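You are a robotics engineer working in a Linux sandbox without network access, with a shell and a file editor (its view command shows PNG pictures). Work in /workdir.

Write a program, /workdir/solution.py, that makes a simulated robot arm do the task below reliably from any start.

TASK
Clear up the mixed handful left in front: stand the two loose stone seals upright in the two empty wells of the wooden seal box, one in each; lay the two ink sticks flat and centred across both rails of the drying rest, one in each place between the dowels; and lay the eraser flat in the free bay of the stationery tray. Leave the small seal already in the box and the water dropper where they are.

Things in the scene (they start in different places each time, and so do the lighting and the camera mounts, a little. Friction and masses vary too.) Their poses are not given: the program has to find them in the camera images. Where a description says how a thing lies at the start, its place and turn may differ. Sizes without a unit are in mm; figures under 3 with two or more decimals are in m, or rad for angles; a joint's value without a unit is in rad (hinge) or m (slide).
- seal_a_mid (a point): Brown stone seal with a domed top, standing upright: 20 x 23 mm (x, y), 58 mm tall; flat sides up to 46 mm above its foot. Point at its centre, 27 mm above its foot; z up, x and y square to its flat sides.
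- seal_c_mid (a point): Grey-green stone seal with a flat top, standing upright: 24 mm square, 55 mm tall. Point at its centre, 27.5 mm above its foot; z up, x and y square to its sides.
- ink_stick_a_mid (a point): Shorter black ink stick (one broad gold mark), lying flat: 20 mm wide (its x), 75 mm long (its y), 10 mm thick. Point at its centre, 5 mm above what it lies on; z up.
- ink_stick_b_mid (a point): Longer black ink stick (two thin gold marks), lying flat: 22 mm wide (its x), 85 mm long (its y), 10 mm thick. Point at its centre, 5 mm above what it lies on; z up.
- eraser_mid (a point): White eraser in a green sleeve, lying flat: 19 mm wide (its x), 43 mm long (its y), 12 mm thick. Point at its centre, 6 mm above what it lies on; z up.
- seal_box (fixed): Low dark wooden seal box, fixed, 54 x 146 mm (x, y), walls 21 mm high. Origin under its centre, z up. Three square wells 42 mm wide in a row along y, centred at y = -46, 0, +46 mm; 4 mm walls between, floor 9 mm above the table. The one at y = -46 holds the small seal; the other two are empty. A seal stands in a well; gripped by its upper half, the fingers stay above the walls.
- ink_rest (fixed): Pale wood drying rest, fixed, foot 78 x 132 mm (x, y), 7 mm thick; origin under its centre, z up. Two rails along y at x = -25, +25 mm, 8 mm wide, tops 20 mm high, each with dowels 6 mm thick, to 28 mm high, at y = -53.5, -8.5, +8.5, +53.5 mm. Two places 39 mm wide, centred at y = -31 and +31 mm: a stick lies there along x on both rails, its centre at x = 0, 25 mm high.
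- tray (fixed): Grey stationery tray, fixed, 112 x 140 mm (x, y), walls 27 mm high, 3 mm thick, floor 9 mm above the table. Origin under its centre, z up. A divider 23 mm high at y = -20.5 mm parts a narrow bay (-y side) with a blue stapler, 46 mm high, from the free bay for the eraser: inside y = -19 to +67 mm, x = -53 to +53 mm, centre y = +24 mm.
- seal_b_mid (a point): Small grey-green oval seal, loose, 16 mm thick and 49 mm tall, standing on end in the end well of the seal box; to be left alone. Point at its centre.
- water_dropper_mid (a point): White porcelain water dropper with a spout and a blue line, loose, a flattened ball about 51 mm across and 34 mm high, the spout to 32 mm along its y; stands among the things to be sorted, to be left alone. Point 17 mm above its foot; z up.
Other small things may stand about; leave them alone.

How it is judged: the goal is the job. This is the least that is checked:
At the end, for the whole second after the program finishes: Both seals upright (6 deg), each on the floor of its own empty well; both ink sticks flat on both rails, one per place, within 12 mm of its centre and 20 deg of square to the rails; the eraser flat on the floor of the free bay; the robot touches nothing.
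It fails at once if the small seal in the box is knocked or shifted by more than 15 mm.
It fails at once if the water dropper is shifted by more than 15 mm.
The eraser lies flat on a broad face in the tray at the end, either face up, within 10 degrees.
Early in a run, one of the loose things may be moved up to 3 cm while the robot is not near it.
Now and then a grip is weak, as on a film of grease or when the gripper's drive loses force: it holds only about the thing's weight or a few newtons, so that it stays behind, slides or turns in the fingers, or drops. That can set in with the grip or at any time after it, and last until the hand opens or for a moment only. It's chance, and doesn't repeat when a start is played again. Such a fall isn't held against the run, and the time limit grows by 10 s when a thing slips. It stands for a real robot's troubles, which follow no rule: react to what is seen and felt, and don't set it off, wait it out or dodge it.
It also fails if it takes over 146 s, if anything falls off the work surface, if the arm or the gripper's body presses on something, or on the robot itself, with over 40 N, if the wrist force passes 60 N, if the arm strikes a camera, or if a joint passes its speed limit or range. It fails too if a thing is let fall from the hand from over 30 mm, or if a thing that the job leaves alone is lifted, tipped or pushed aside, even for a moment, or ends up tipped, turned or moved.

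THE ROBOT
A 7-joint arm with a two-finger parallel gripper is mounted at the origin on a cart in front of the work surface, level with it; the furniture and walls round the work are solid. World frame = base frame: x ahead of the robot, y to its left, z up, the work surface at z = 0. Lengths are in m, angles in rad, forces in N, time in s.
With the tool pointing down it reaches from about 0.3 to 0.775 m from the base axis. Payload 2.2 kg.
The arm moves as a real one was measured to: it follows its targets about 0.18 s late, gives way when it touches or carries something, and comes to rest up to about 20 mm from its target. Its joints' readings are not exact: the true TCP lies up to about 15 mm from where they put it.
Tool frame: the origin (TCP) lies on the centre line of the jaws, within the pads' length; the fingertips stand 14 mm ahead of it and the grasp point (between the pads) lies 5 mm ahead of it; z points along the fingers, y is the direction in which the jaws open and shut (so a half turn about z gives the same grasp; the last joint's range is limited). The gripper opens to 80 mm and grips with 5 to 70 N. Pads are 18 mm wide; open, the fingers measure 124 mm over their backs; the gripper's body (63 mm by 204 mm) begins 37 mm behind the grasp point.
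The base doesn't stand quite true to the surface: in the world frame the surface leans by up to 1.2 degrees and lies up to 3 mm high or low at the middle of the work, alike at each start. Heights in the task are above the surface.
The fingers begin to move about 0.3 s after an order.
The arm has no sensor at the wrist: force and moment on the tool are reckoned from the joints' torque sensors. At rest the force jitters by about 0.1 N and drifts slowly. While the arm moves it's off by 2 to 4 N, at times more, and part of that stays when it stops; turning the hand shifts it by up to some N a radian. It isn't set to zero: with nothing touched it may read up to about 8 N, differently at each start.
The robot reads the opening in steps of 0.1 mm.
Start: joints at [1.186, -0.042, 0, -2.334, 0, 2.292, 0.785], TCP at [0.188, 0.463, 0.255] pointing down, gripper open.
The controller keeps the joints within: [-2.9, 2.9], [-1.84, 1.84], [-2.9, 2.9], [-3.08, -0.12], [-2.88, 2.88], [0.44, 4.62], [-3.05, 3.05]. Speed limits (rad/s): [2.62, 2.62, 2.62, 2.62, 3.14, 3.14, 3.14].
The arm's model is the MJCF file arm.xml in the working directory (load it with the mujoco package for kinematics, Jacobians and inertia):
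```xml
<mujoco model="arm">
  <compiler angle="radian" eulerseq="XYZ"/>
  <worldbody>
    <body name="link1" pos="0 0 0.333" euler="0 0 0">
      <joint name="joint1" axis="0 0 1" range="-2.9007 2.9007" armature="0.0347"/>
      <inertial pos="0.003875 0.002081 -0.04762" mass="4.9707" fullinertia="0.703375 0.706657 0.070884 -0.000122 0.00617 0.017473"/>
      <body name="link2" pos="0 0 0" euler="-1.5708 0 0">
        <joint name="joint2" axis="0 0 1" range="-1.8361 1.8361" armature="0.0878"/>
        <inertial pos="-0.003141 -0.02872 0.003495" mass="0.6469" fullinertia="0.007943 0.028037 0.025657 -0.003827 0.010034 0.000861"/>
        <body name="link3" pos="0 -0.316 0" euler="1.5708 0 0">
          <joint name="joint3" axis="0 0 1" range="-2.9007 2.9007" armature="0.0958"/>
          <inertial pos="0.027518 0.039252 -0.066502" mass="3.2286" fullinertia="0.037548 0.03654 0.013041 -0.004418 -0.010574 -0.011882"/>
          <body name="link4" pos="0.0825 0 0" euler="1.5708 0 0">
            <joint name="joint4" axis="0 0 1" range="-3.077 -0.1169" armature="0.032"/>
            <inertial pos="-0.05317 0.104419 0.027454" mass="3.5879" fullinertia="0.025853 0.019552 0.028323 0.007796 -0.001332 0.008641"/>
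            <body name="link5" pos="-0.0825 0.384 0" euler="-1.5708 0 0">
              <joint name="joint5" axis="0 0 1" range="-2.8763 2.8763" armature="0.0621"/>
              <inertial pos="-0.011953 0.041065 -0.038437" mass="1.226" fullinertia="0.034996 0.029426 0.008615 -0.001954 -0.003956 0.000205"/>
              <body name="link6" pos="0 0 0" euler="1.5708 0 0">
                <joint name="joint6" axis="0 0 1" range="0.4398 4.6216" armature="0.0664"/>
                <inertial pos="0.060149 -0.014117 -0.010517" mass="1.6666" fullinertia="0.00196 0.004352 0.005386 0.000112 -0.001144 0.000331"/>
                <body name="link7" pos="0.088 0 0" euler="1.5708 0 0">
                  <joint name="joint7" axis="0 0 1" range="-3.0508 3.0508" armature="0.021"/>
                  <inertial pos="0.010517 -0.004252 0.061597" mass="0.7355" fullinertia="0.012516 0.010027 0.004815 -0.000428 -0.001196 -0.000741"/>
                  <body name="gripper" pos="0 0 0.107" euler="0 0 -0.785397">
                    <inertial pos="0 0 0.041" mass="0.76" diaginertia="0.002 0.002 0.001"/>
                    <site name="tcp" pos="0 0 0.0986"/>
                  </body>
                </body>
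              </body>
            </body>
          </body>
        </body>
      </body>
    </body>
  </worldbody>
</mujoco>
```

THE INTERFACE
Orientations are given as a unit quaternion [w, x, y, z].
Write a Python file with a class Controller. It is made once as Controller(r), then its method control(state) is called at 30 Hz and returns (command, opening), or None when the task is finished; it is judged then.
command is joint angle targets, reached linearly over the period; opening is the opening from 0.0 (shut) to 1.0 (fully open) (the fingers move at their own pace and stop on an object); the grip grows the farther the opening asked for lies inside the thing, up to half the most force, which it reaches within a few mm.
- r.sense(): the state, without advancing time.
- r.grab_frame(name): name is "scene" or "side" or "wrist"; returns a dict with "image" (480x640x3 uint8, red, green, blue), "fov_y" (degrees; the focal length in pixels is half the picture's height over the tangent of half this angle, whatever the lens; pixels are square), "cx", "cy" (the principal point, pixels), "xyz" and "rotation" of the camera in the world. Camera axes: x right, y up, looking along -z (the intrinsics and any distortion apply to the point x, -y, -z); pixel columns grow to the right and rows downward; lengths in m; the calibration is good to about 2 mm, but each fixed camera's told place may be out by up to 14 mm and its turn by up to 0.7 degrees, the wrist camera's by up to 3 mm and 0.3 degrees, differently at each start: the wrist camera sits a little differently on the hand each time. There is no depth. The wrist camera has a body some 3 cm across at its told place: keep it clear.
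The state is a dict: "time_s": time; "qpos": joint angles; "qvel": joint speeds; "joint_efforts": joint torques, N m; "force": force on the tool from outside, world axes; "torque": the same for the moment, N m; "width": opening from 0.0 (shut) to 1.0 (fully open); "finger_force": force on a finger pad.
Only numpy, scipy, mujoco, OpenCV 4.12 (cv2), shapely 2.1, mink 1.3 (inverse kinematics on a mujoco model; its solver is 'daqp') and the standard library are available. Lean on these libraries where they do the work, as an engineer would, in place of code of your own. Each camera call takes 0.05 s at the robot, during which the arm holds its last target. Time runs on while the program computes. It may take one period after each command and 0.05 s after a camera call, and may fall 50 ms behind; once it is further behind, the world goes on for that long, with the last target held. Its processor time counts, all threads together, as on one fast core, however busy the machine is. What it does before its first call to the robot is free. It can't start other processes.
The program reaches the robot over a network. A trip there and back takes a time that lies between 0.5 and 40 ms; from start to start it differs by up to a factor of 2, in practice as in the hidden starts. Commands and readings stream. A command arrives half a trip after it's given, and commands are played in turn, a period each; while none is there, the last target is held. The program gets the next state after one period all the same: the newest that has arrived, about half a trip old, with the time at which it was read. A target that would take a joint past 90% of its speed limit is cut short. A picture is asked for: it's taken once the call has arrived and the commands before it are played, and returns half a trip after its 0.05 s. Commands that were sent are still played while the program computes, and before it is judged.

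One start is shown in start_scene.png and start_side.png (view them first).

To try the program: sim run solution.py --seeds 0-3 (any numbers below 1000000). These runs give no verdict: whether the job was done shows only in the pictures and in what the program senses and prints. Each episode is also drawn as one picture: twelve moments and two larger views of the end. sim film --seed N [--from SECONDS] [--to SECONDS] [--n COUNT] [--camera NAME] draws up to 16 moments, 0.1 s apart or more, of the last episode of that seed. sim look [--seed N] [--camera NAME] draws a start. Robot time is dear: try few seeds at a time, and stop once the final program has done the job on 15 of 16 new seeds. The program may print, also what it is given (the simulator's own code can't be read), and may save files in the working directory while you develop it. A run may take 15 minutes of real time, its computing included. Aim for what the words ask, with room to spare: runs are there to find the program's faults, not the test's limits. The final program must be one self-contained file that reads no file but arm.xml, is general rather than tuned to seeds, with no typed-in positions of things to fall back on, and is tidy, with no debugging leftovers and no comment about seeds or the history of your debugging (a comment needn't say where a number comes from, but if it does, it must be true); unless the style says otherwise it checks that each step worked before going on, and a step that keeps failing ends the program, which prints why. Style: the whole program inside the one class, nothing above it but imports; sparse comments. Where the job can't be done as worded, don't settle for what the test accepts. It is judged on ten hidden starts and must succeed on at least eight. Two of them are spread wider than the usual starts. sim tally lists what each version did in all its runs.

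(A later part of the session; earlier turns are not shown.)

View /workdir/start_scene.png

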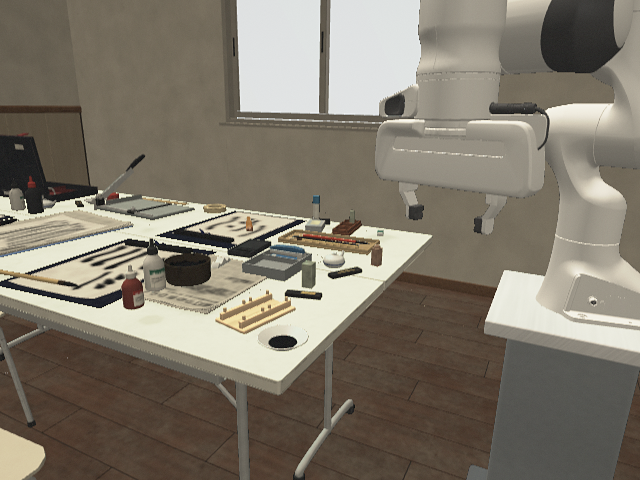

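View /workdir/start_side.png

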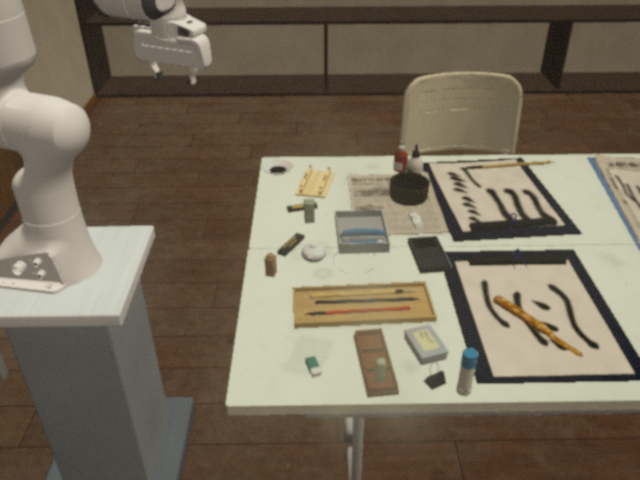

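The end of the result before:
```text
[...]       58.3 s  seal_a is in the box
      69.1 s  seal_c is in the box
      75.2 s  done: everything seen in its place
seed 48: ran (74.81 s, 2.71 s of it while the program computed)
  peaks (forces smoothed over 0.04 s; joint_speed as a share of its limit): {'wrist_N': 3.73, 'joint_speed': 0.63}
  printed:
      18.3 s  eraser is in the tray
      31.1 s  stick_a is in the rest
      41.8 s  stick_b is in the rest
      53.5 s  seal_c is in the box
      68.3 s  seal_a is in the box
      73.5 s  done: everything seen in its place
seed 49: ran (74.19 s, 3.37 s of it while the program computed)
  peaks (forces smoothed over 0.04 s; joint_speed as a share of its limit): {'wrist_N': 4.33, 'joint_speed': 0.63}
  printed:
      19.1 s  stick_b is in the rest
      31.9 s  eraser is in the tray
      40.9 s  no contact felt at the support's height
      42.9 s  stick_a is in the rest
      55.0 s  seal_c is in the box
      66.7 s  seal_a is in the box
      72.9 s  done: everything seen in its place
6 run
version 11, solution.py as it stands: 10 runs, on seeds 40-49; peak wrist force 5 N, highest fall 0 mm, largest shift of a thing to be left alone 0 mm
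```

```bash
cd /workdir && cat > ends.py <<'E'
import sys,glob,cv2,numpy as np,os
T=[]
for s in sys.argv[1:]:
    f=max(glob.glob(f'pics/film_*_{s}.png'),key=os.path.getmtime); im=cv2.imread(f)
    w=cv2.resize(im[675:1050,100:500],(427,400)); sd=cv2.resize(im[795:1085,800:1050],(500,580),interpolation=cv2.INTER_CUBIC)
    t=np.zeros((580,927,3),np.uint8); t[:400,:427]=w; t[:,427:]=sd; cv2.putText(t,s,(20,500),0,2,(0,255,255),3); T.append(t)
if len(T)%2: T.append(0*T[0])
cv2.imwrite('m.png',np.vstack([np.hstack(T[i:i+2]) for i in range(0,len(T),2)]))
E
python ends.py 40 42 43 44 && cp m.png m1.png && python ends.py 45 46 47 48 49
```

View /workdir/m1.png

View /workdir/m.png

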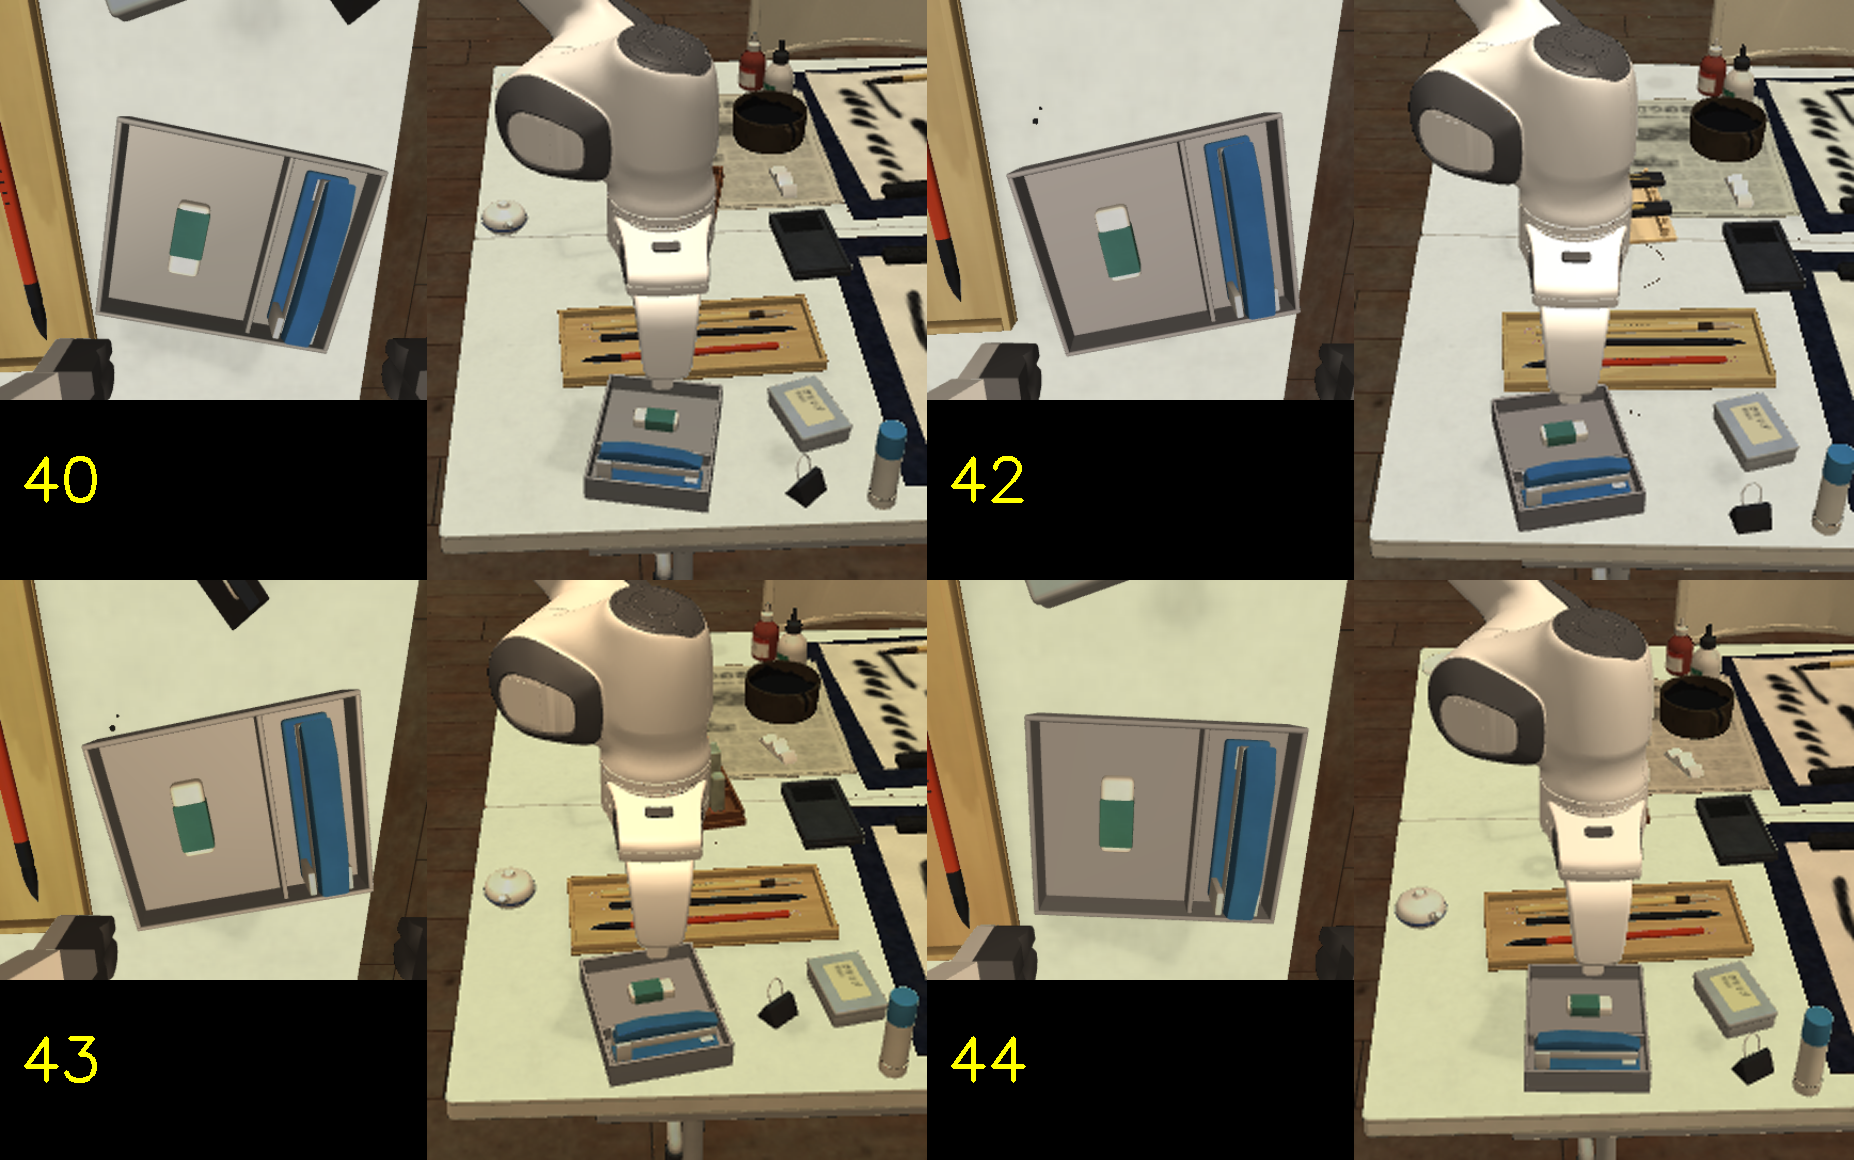

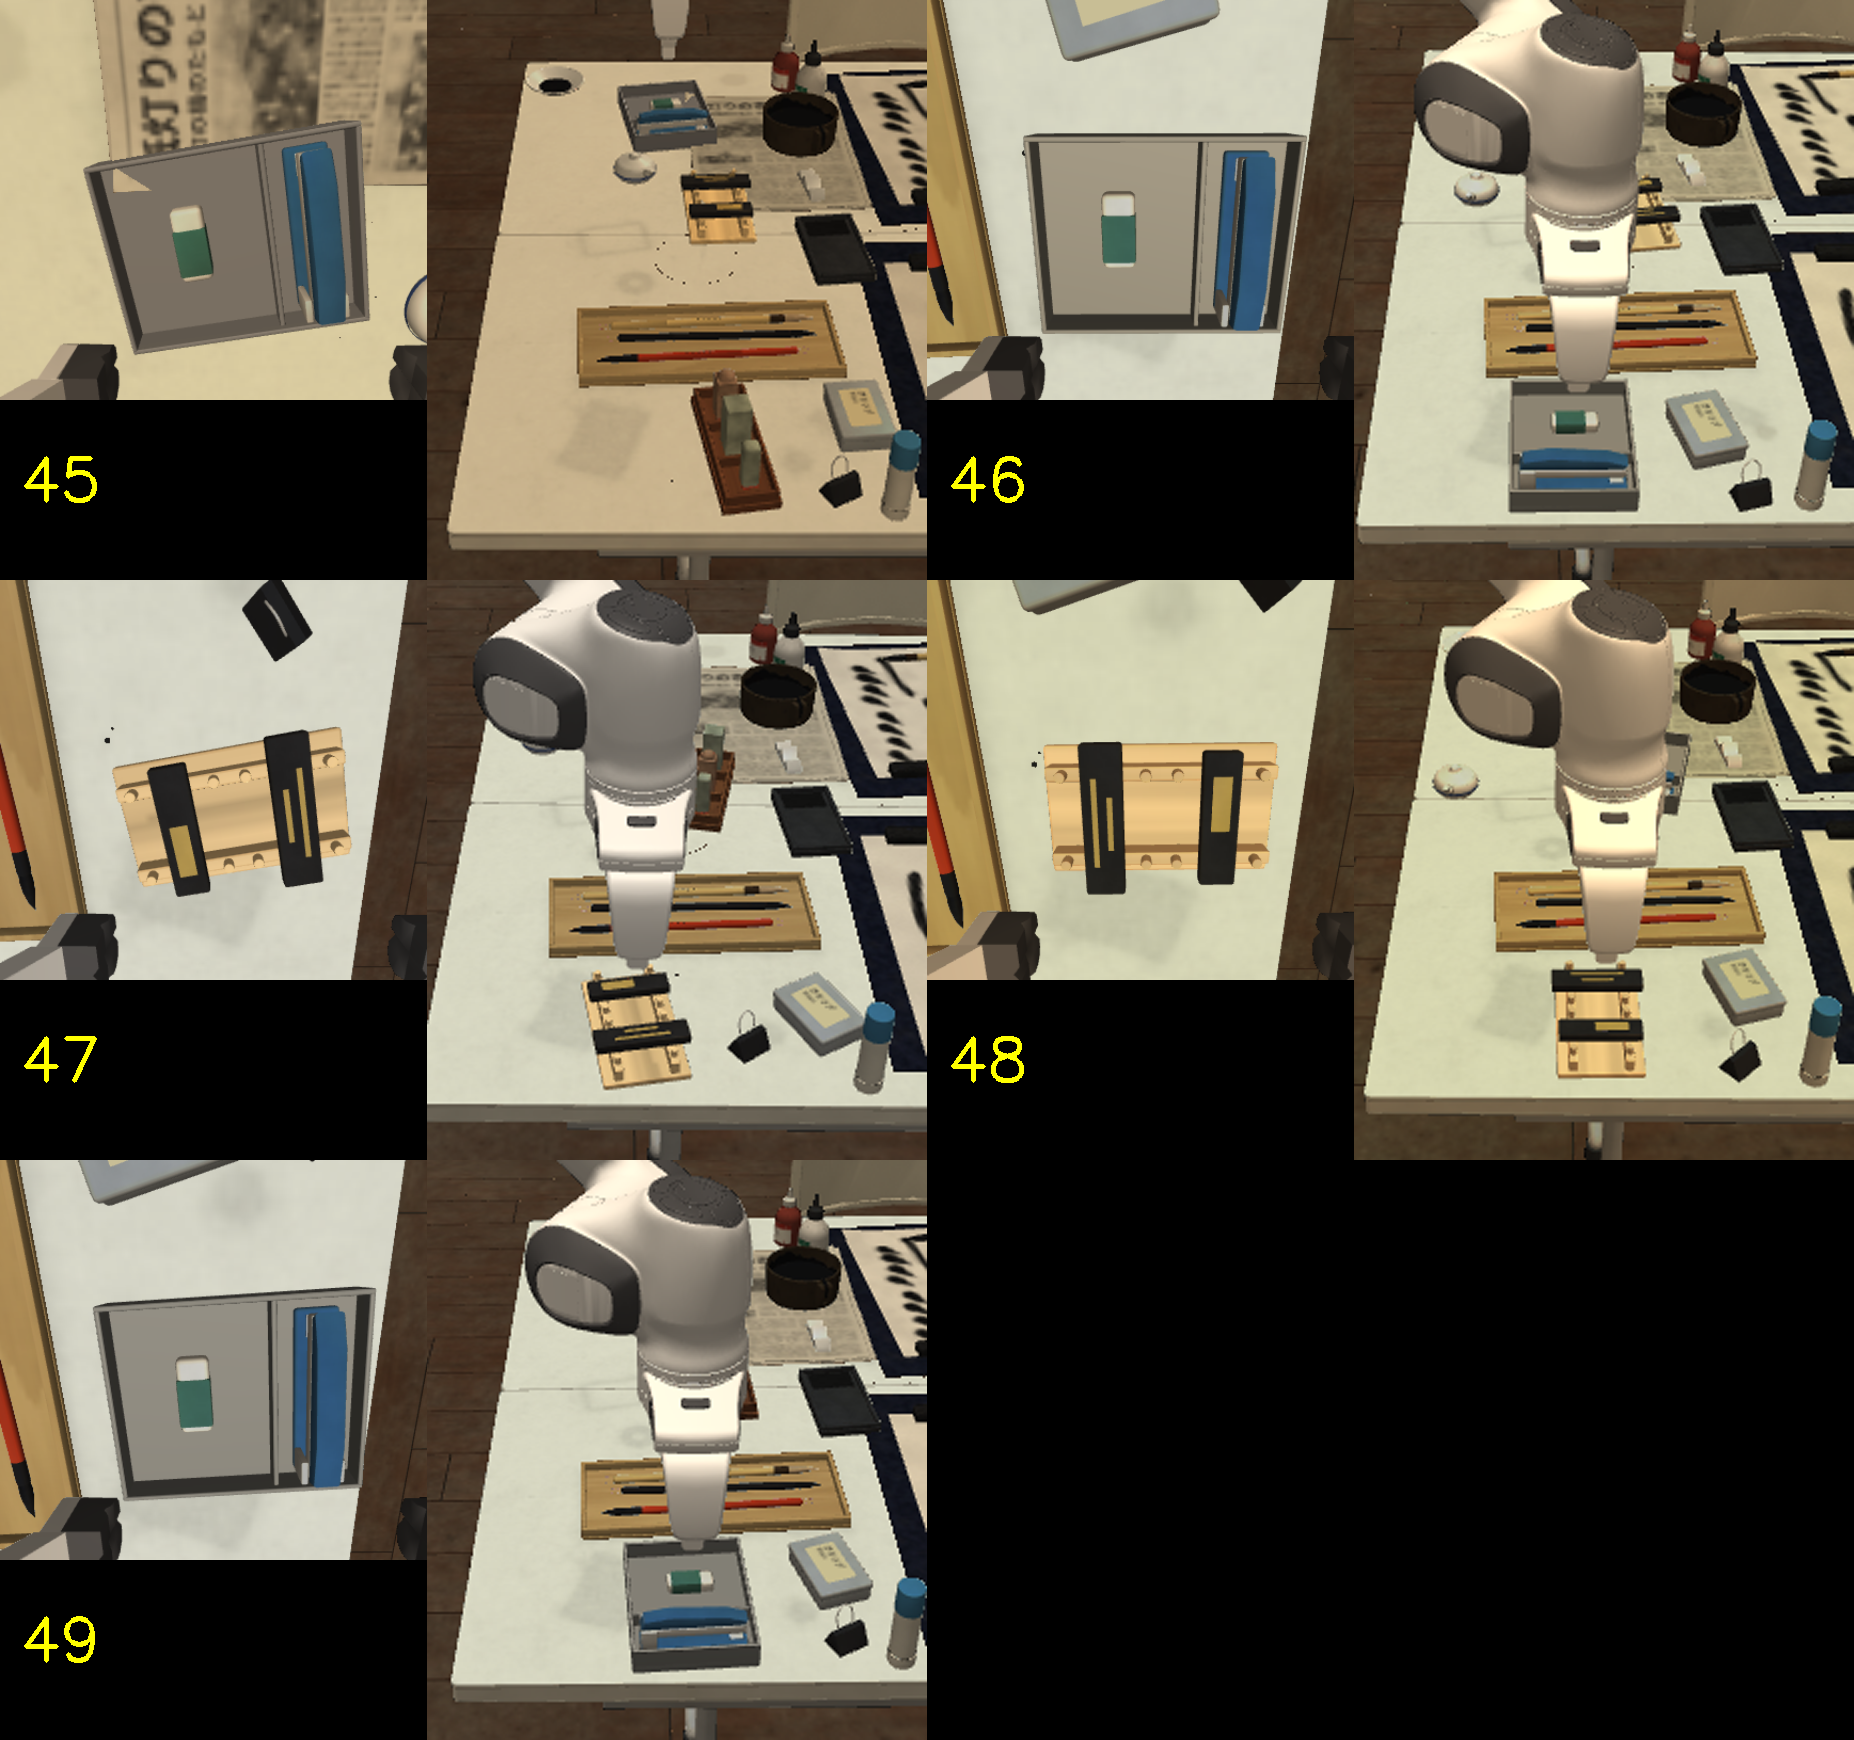

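```bash
cd /workdir && sim film --seed 49 --from 37.5 --to 43 --n 12 --camera wrist
```

```text
picture: /workdir/pics/part_1_49.png
```

View /workdir/pics/part_1_49.png

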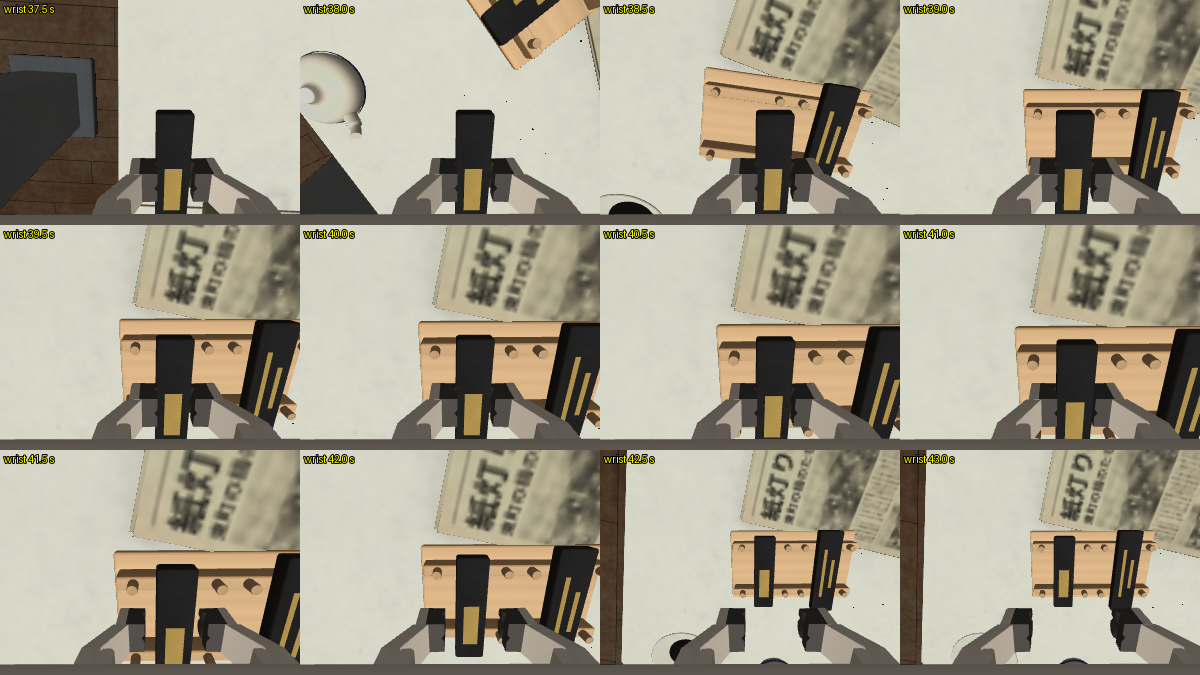

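```bash
cd /workdir && sim run solution.py --seeds 50-55 | grep -v drawn; sim tally | tail -1
```

```text
seed 50: ran (71.93 s, 3.19 s of it while the program computed)
  peaks (forces smoothed over 0.04 s; joint_speed as a share of its limit): {'wrist_N': 4.11, 'joint_speed': 0.62}
  printed:
      18.2 s  stick_a is in the rest
      30.8 s  eraser is in the tray
      41.0 s  stick_b is in the rest
      53.6 s  seal_a is in the box
      65.5 s  seal_c is in the box
      70.6 s  done: everything seen in its place
seed 51: ran (71.97 s, 2.63 s of it while the program computed)
  peaks (forces smoothed over 0.04 s; joint_speed as a share of its limit): {'wrist_N': 3.99, 'joint_speed': 0.54}
  printed:
      18.0 s  eraser is in the tray
      30.8 s  stick_b is in the rest
      43.0 s  seal_c is in the box
      53.5 s  stick_a is in the rest
      65.6 s  seal_a is in the box
      70.6 s  done: everything seen in its place
seed 52: ran (71.57 s, 3.32 s of it while the program computed)
  peaks (forces smoothed over 0.04 s; joint_speed as a share of its limit): {'wrist_N': 4.16, 'joint_speed': 0.64}
  printed:
      18.7 s  stick_b is in the rest
      28.2 s  stick_a is in the rest
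      40.8 s  eraser is in the tray
      52.5 s  seal_a is in the box
      64.4 s  seal_c is in the box
      70.2 s  done: everything seen in its place
seed 53: ran (84.22 s, 2.7 s of it while the program computed)
  peaks (forces smoothed over 0.04 s; joint_speed as a share of its limit): {'wrist_N': 4.3, 'joint_speed': 0.61}
  printed:
      16.9 s  no contact felt at the support's height
      19.4 s  stick_b is in the rest
      25.3 s  stick_a: it slipped out of the fingers
      38.5 s  stick_a is in the rest
      49.5 s  eraser is in the tray
      62.4 s  seal_c is in the box
      77.6 s  seal_a is in the box
      82.9 s  done: everything seen in its place
seed 54: ran (19.73 s, 2.73 s of it while the program computed)
  peaks (forces smoothed over 0.04 s; joint_speed as a share of its limit): {'wrist_N': 1.81, 'joint_speed': 0.37}
  printed:
      18.4 s  stopped: can't make out how stick_b lies
seed 55: ran (72.88 s, 3.52 s of it while the program computed)
  peaks (forces smoothed over 0.04 s; joint_speed as a share of its limit): {'wrist_N': 4.91, 'joint_speed': 0.64}
  printed:
      18.8 s  eraser is in the tray
      31.9 s  stick_b is in the rest
      45.4 s  seal_a is in the box
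      56.5 s  seal_c is in the box
      67.4 s  stick_a is in the rest
      71.5 s  done: everything seen in its place
6 run
version 11, solution.py as it stands: 16 runs, on seeds 40-55; peak wrist force 5 N, highest fall 0 mm, largest shift of a thing to be left alone 0 mm
```

```bash
cd /workdir && sim film --seed 54 --from 2 --to 19 --n 16 --camera wrist; ls -t pics | head -8
```

```text
picture: /workdir/pics/part_2_54.png
part_2_54.png
film_55_55.png
film_55_54.png
film_55_53.png
film_55_52.png
film_55_51.png
film_55_50.png
part_1_49.png
```

View /workdir/pics/part_2_54.png

View /workdir/pics/film_55_54.png

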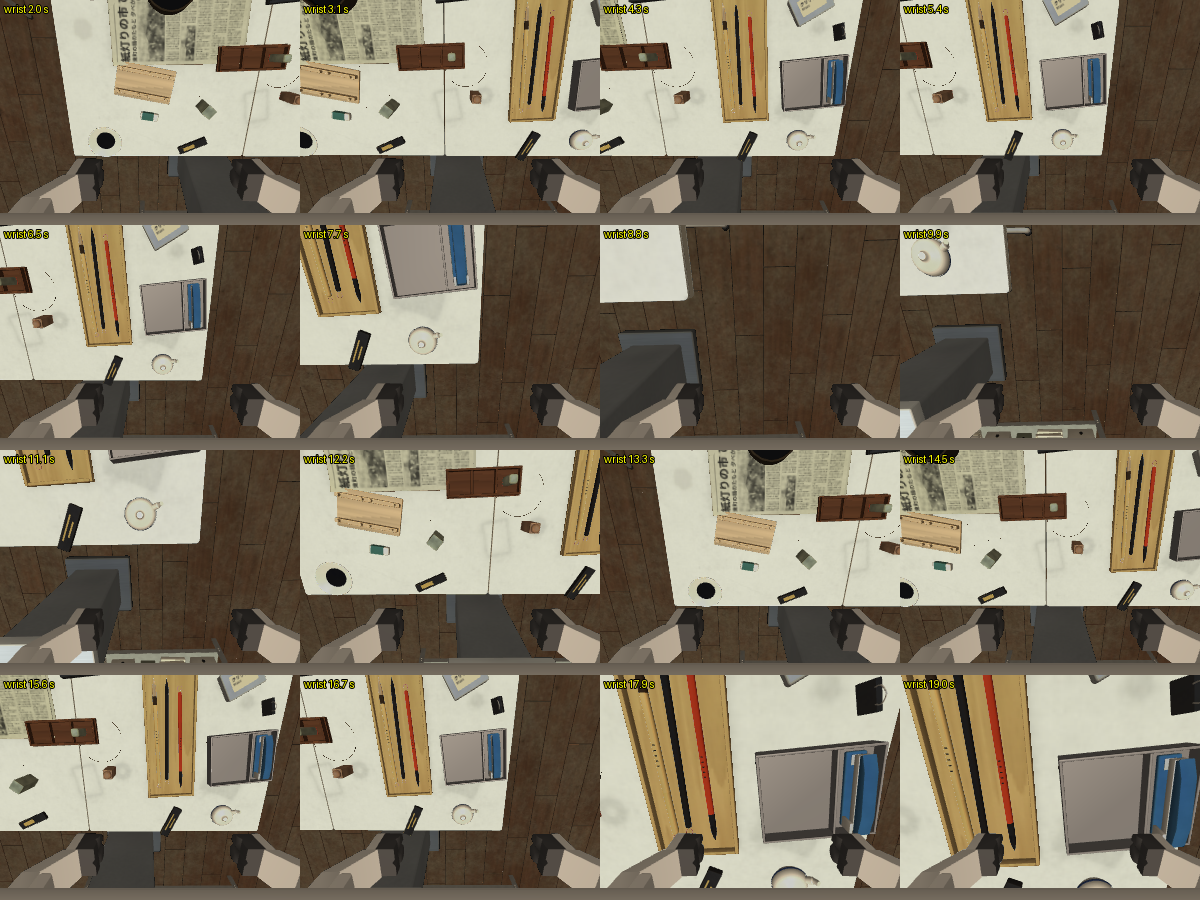

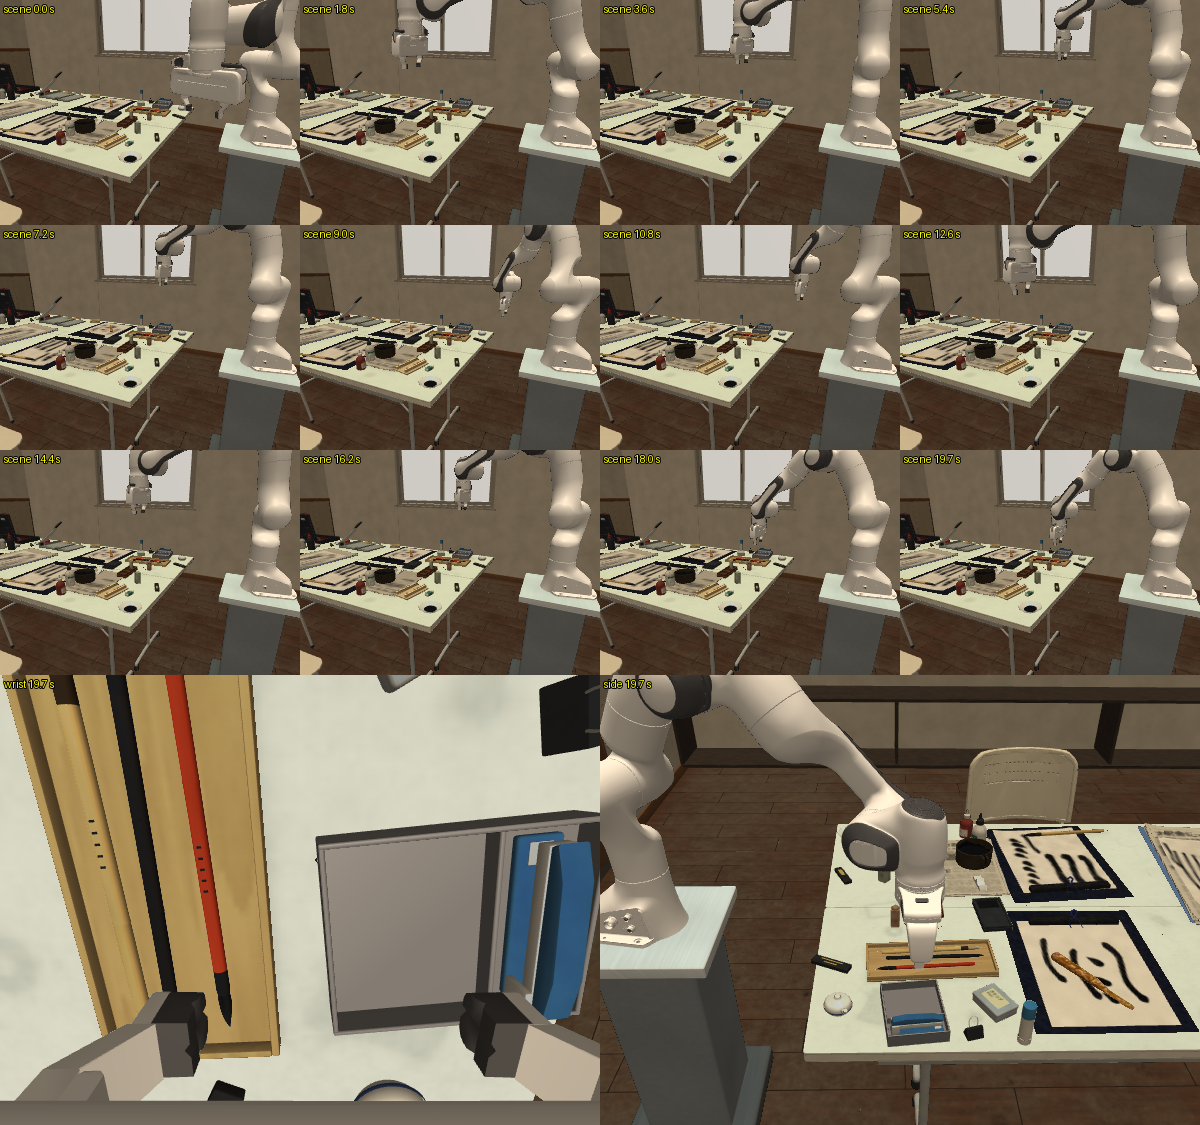

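```bash
cd /workdir && cat > fin.py <<'E'
import subprocess,cv2,numpy as np
T={40:(71.6,77.6),41:(80.7,85.8),42:(64,69.1),43:(65.7,71.6),44:(69.1,74.8),45:(65.8,70.9),46:(75.7,80.6),47:(69.1,75.2),48:(68.3,73.5),49:(66.7,72.9),50:(65.5,70.6),51:(65.6,70.6),52:(64.4,70.2),53:(77.6,82.9),55:(67.4,71.5)}
rows=[]
for s,(a,b) in T.items():
    o=subprocess.run(f'sim film --seed {s} --from {a+.6:.1f} --to {b} --n 6 --camera wrist',shell=True,capture_output=True,text=True).stdout
    im=cv2.imread(o.split()[-1]); h,w=im.shape[:2]
    for cols in (4,3,2):
        tw=w//cols; th=tw*3//4
        if abs(-(-6//cols)*th-h)<4: break
    fr=[cv2.resize(im[i//cols*th:(i//cols+1)*th,i%cols*tw:(i%cols+1)*tw],(320,240))[:200] for i in range(6)]
    r=np.hstack(fr); cv2.putText(r,str(s),(5,60),0,1.1,(0,0,255),3); rows.append(r)
cv2.imwrite('m.png',np.vstack(rows[:8])); cv2.imwrite('m1.png',np.vstack(rows[8:]))
E
python fin.py; sim look --seed 54 --camera side
```

View /workdir/m.png

View /workdir/m1.png

```text
picture: /workdir/pics/look_9.png
```

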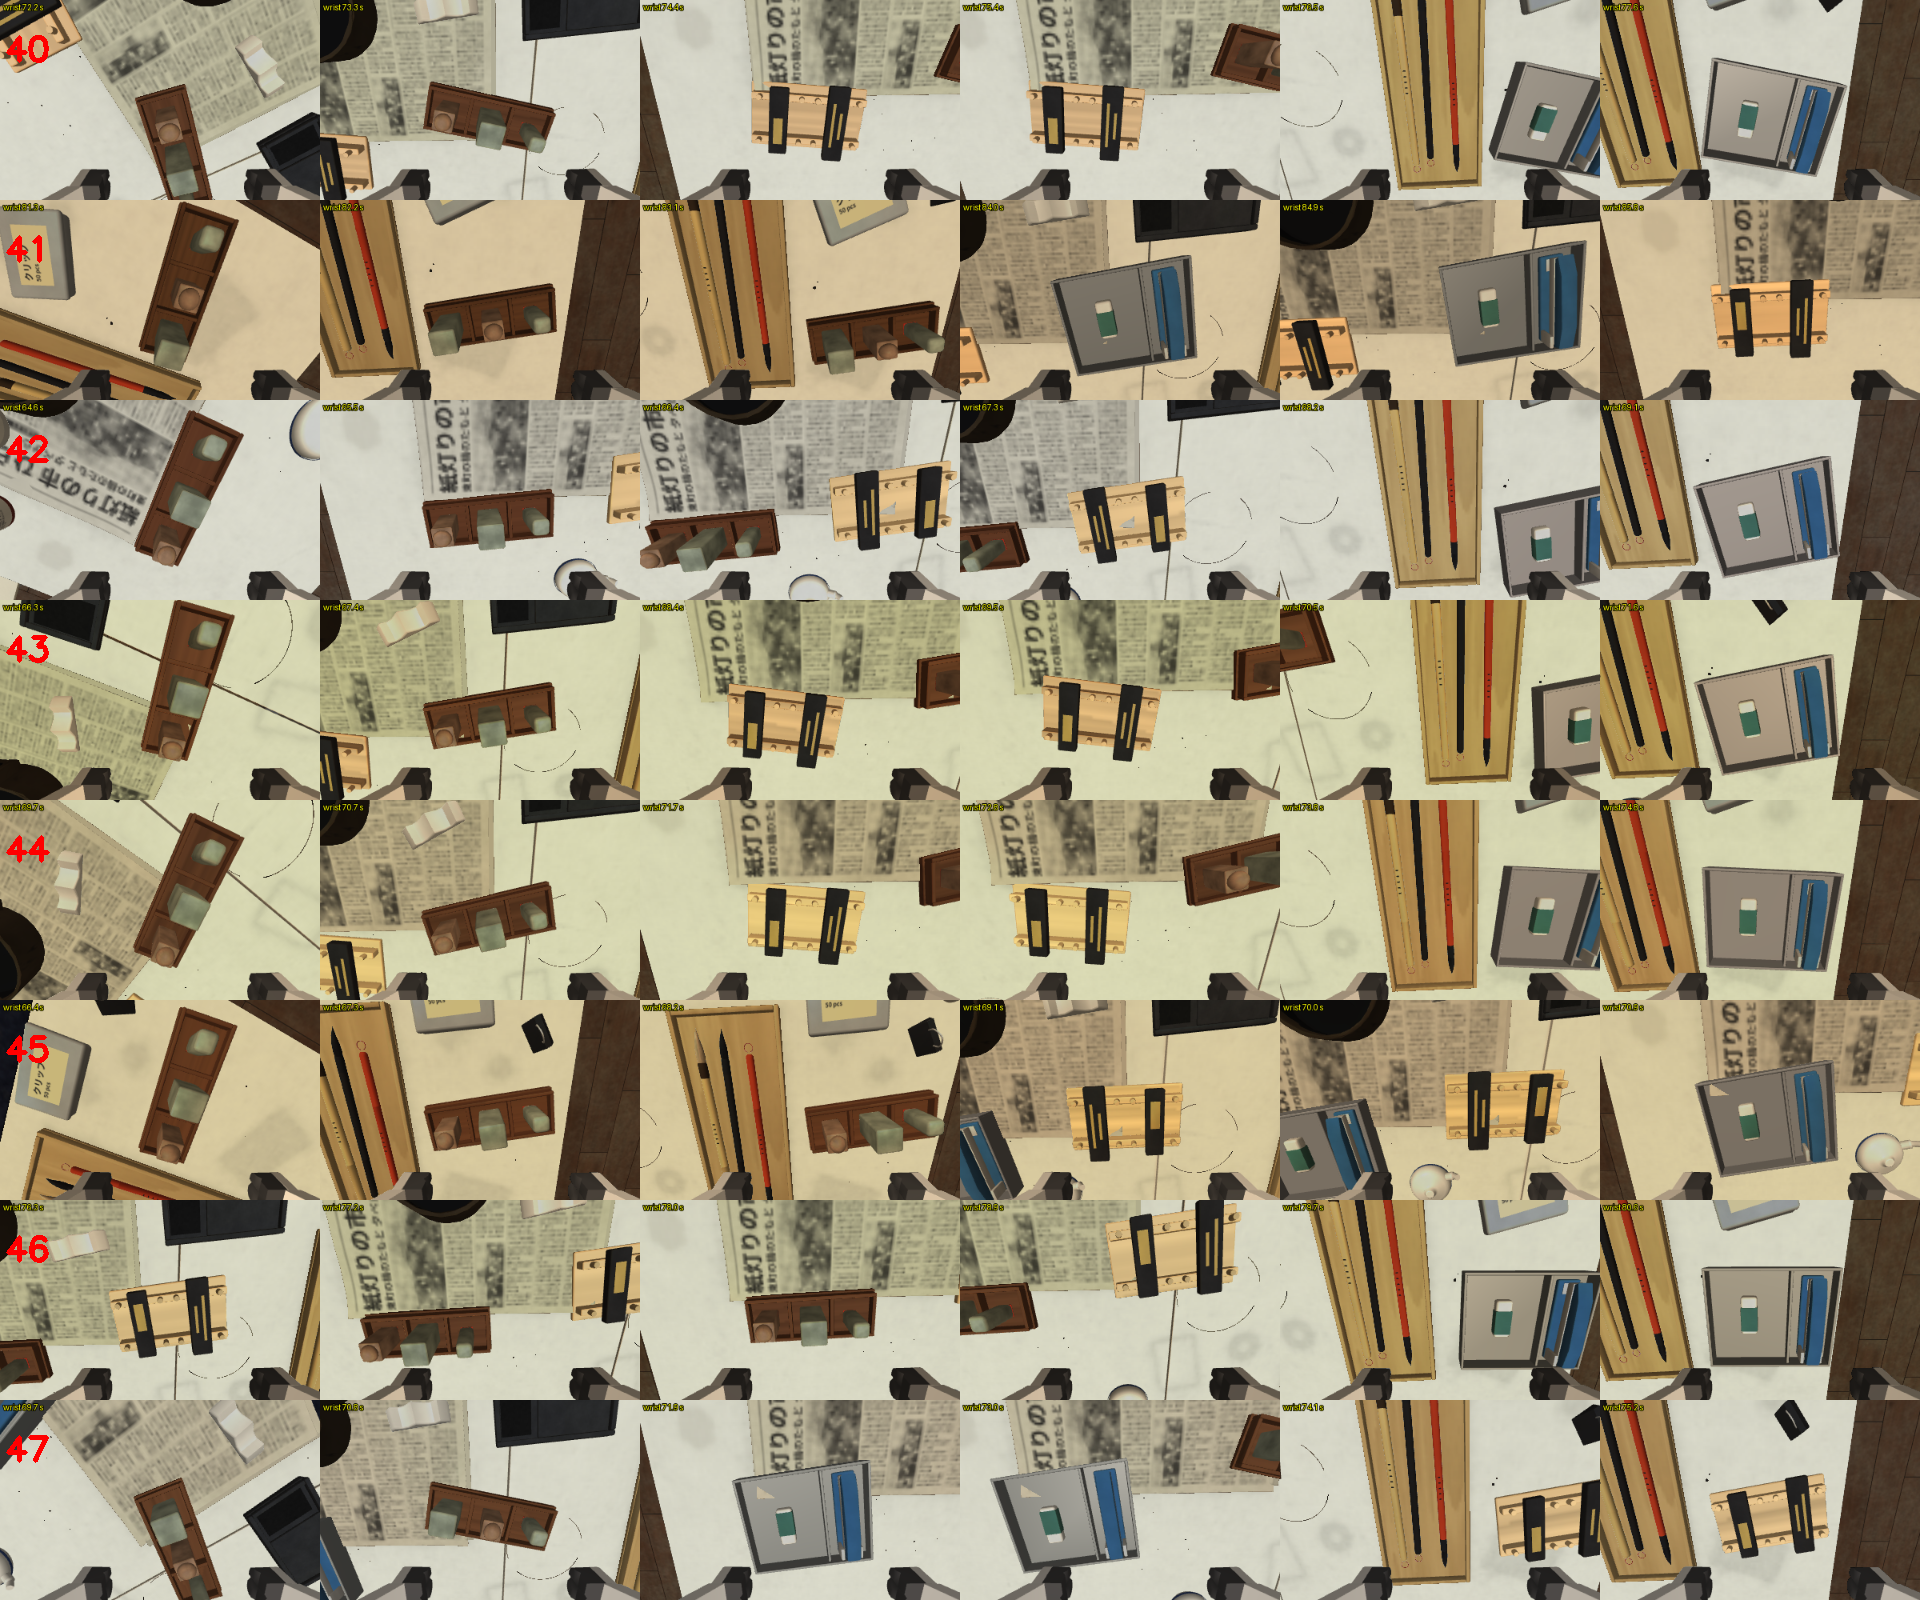

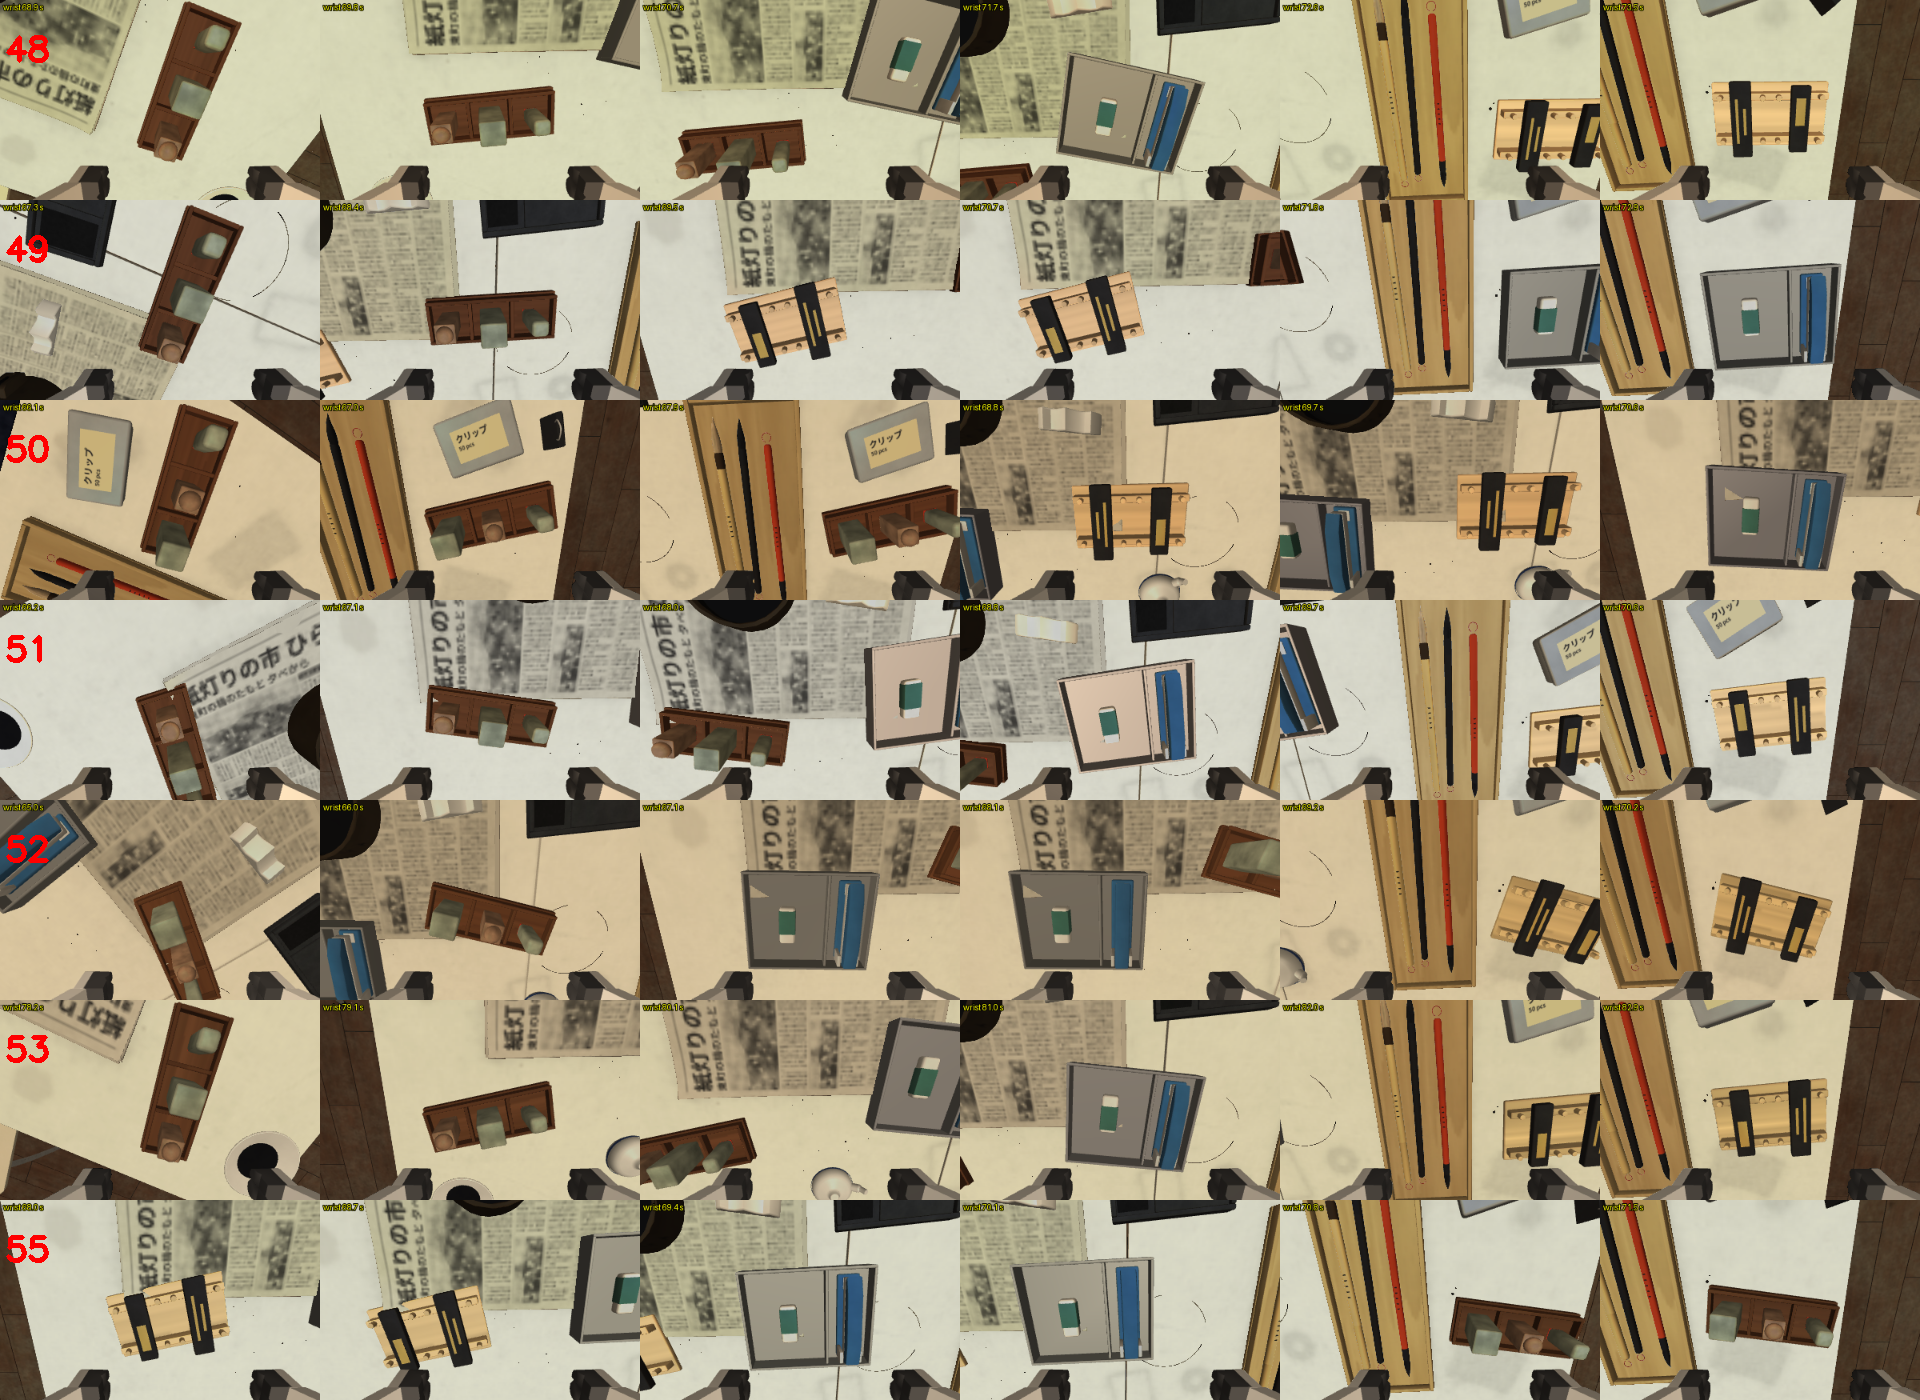

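```bash
cd /workdir && f=$(sim film --seed 41 --from 22 --to 33 --n 8 --camera wrist | awk '{print $NF}'); python -c "
import cv2,numpy as np
a=cv2.imread('$f'); b=cv2.imread('pics/look_9.png'); b=cv2.resize(b,(a.shape[1],b.shape[0]*a.shape[1]//b.shape[1])); cv2.imwrite('m.png',np.vstack([a,b]))"; sim tally | tail -1; head -12 solution.py; grep -n -i "seed\|debug\|open(\|pickle" solution.py
```

View /workdir/m.png

```text
version 11, solution.py as it stands: 16 runs, on seeds 40-55; peak wrist force 5 N, highest fall 0 mm, largest shift of a thing to be left alone 0 mm
import itertools
from collections import deque
from types import SimpleNamespace

import cv2
import mink
import mujoco
import numpy as np
import shapely
from scipy.interpolate import CubicSpline
from scipy.spatial import cKDTree
from scipy.spatial.transform import Rotation
```

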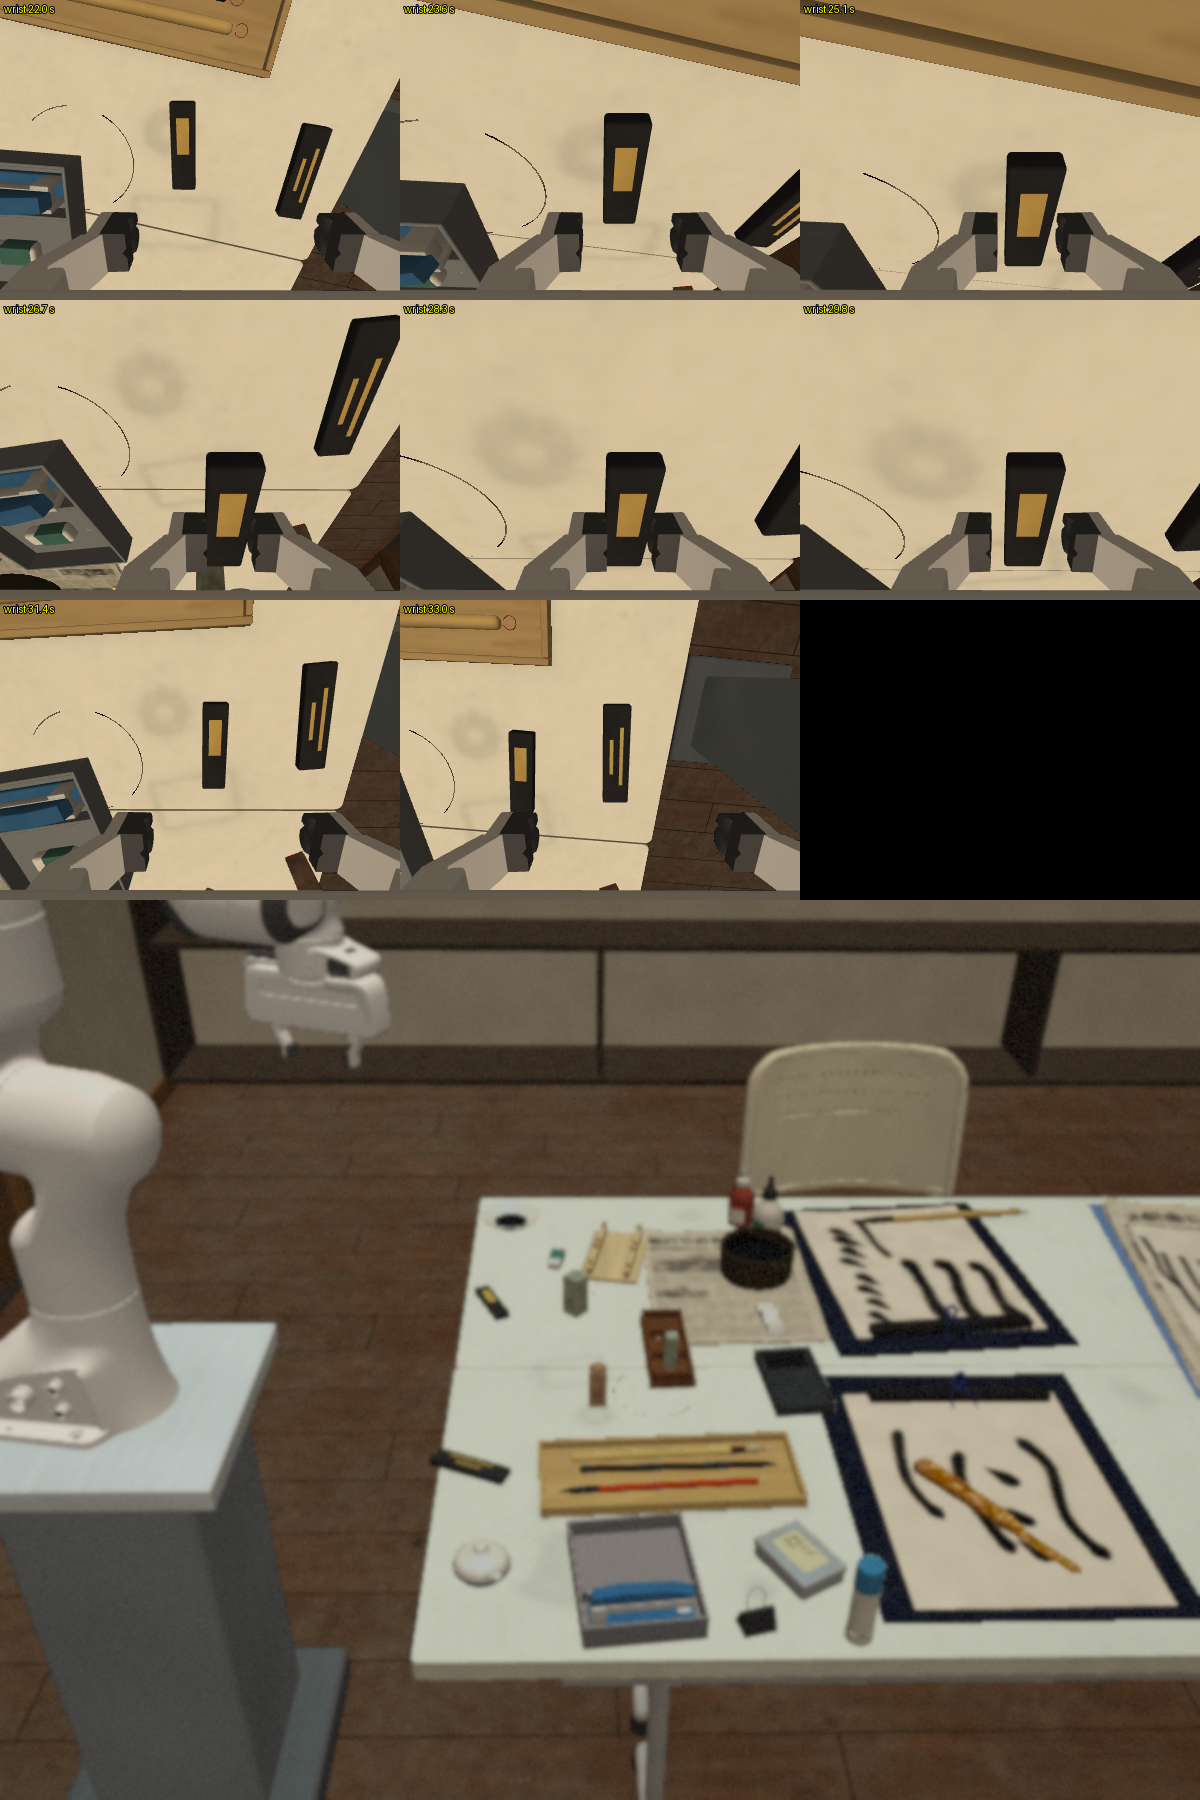

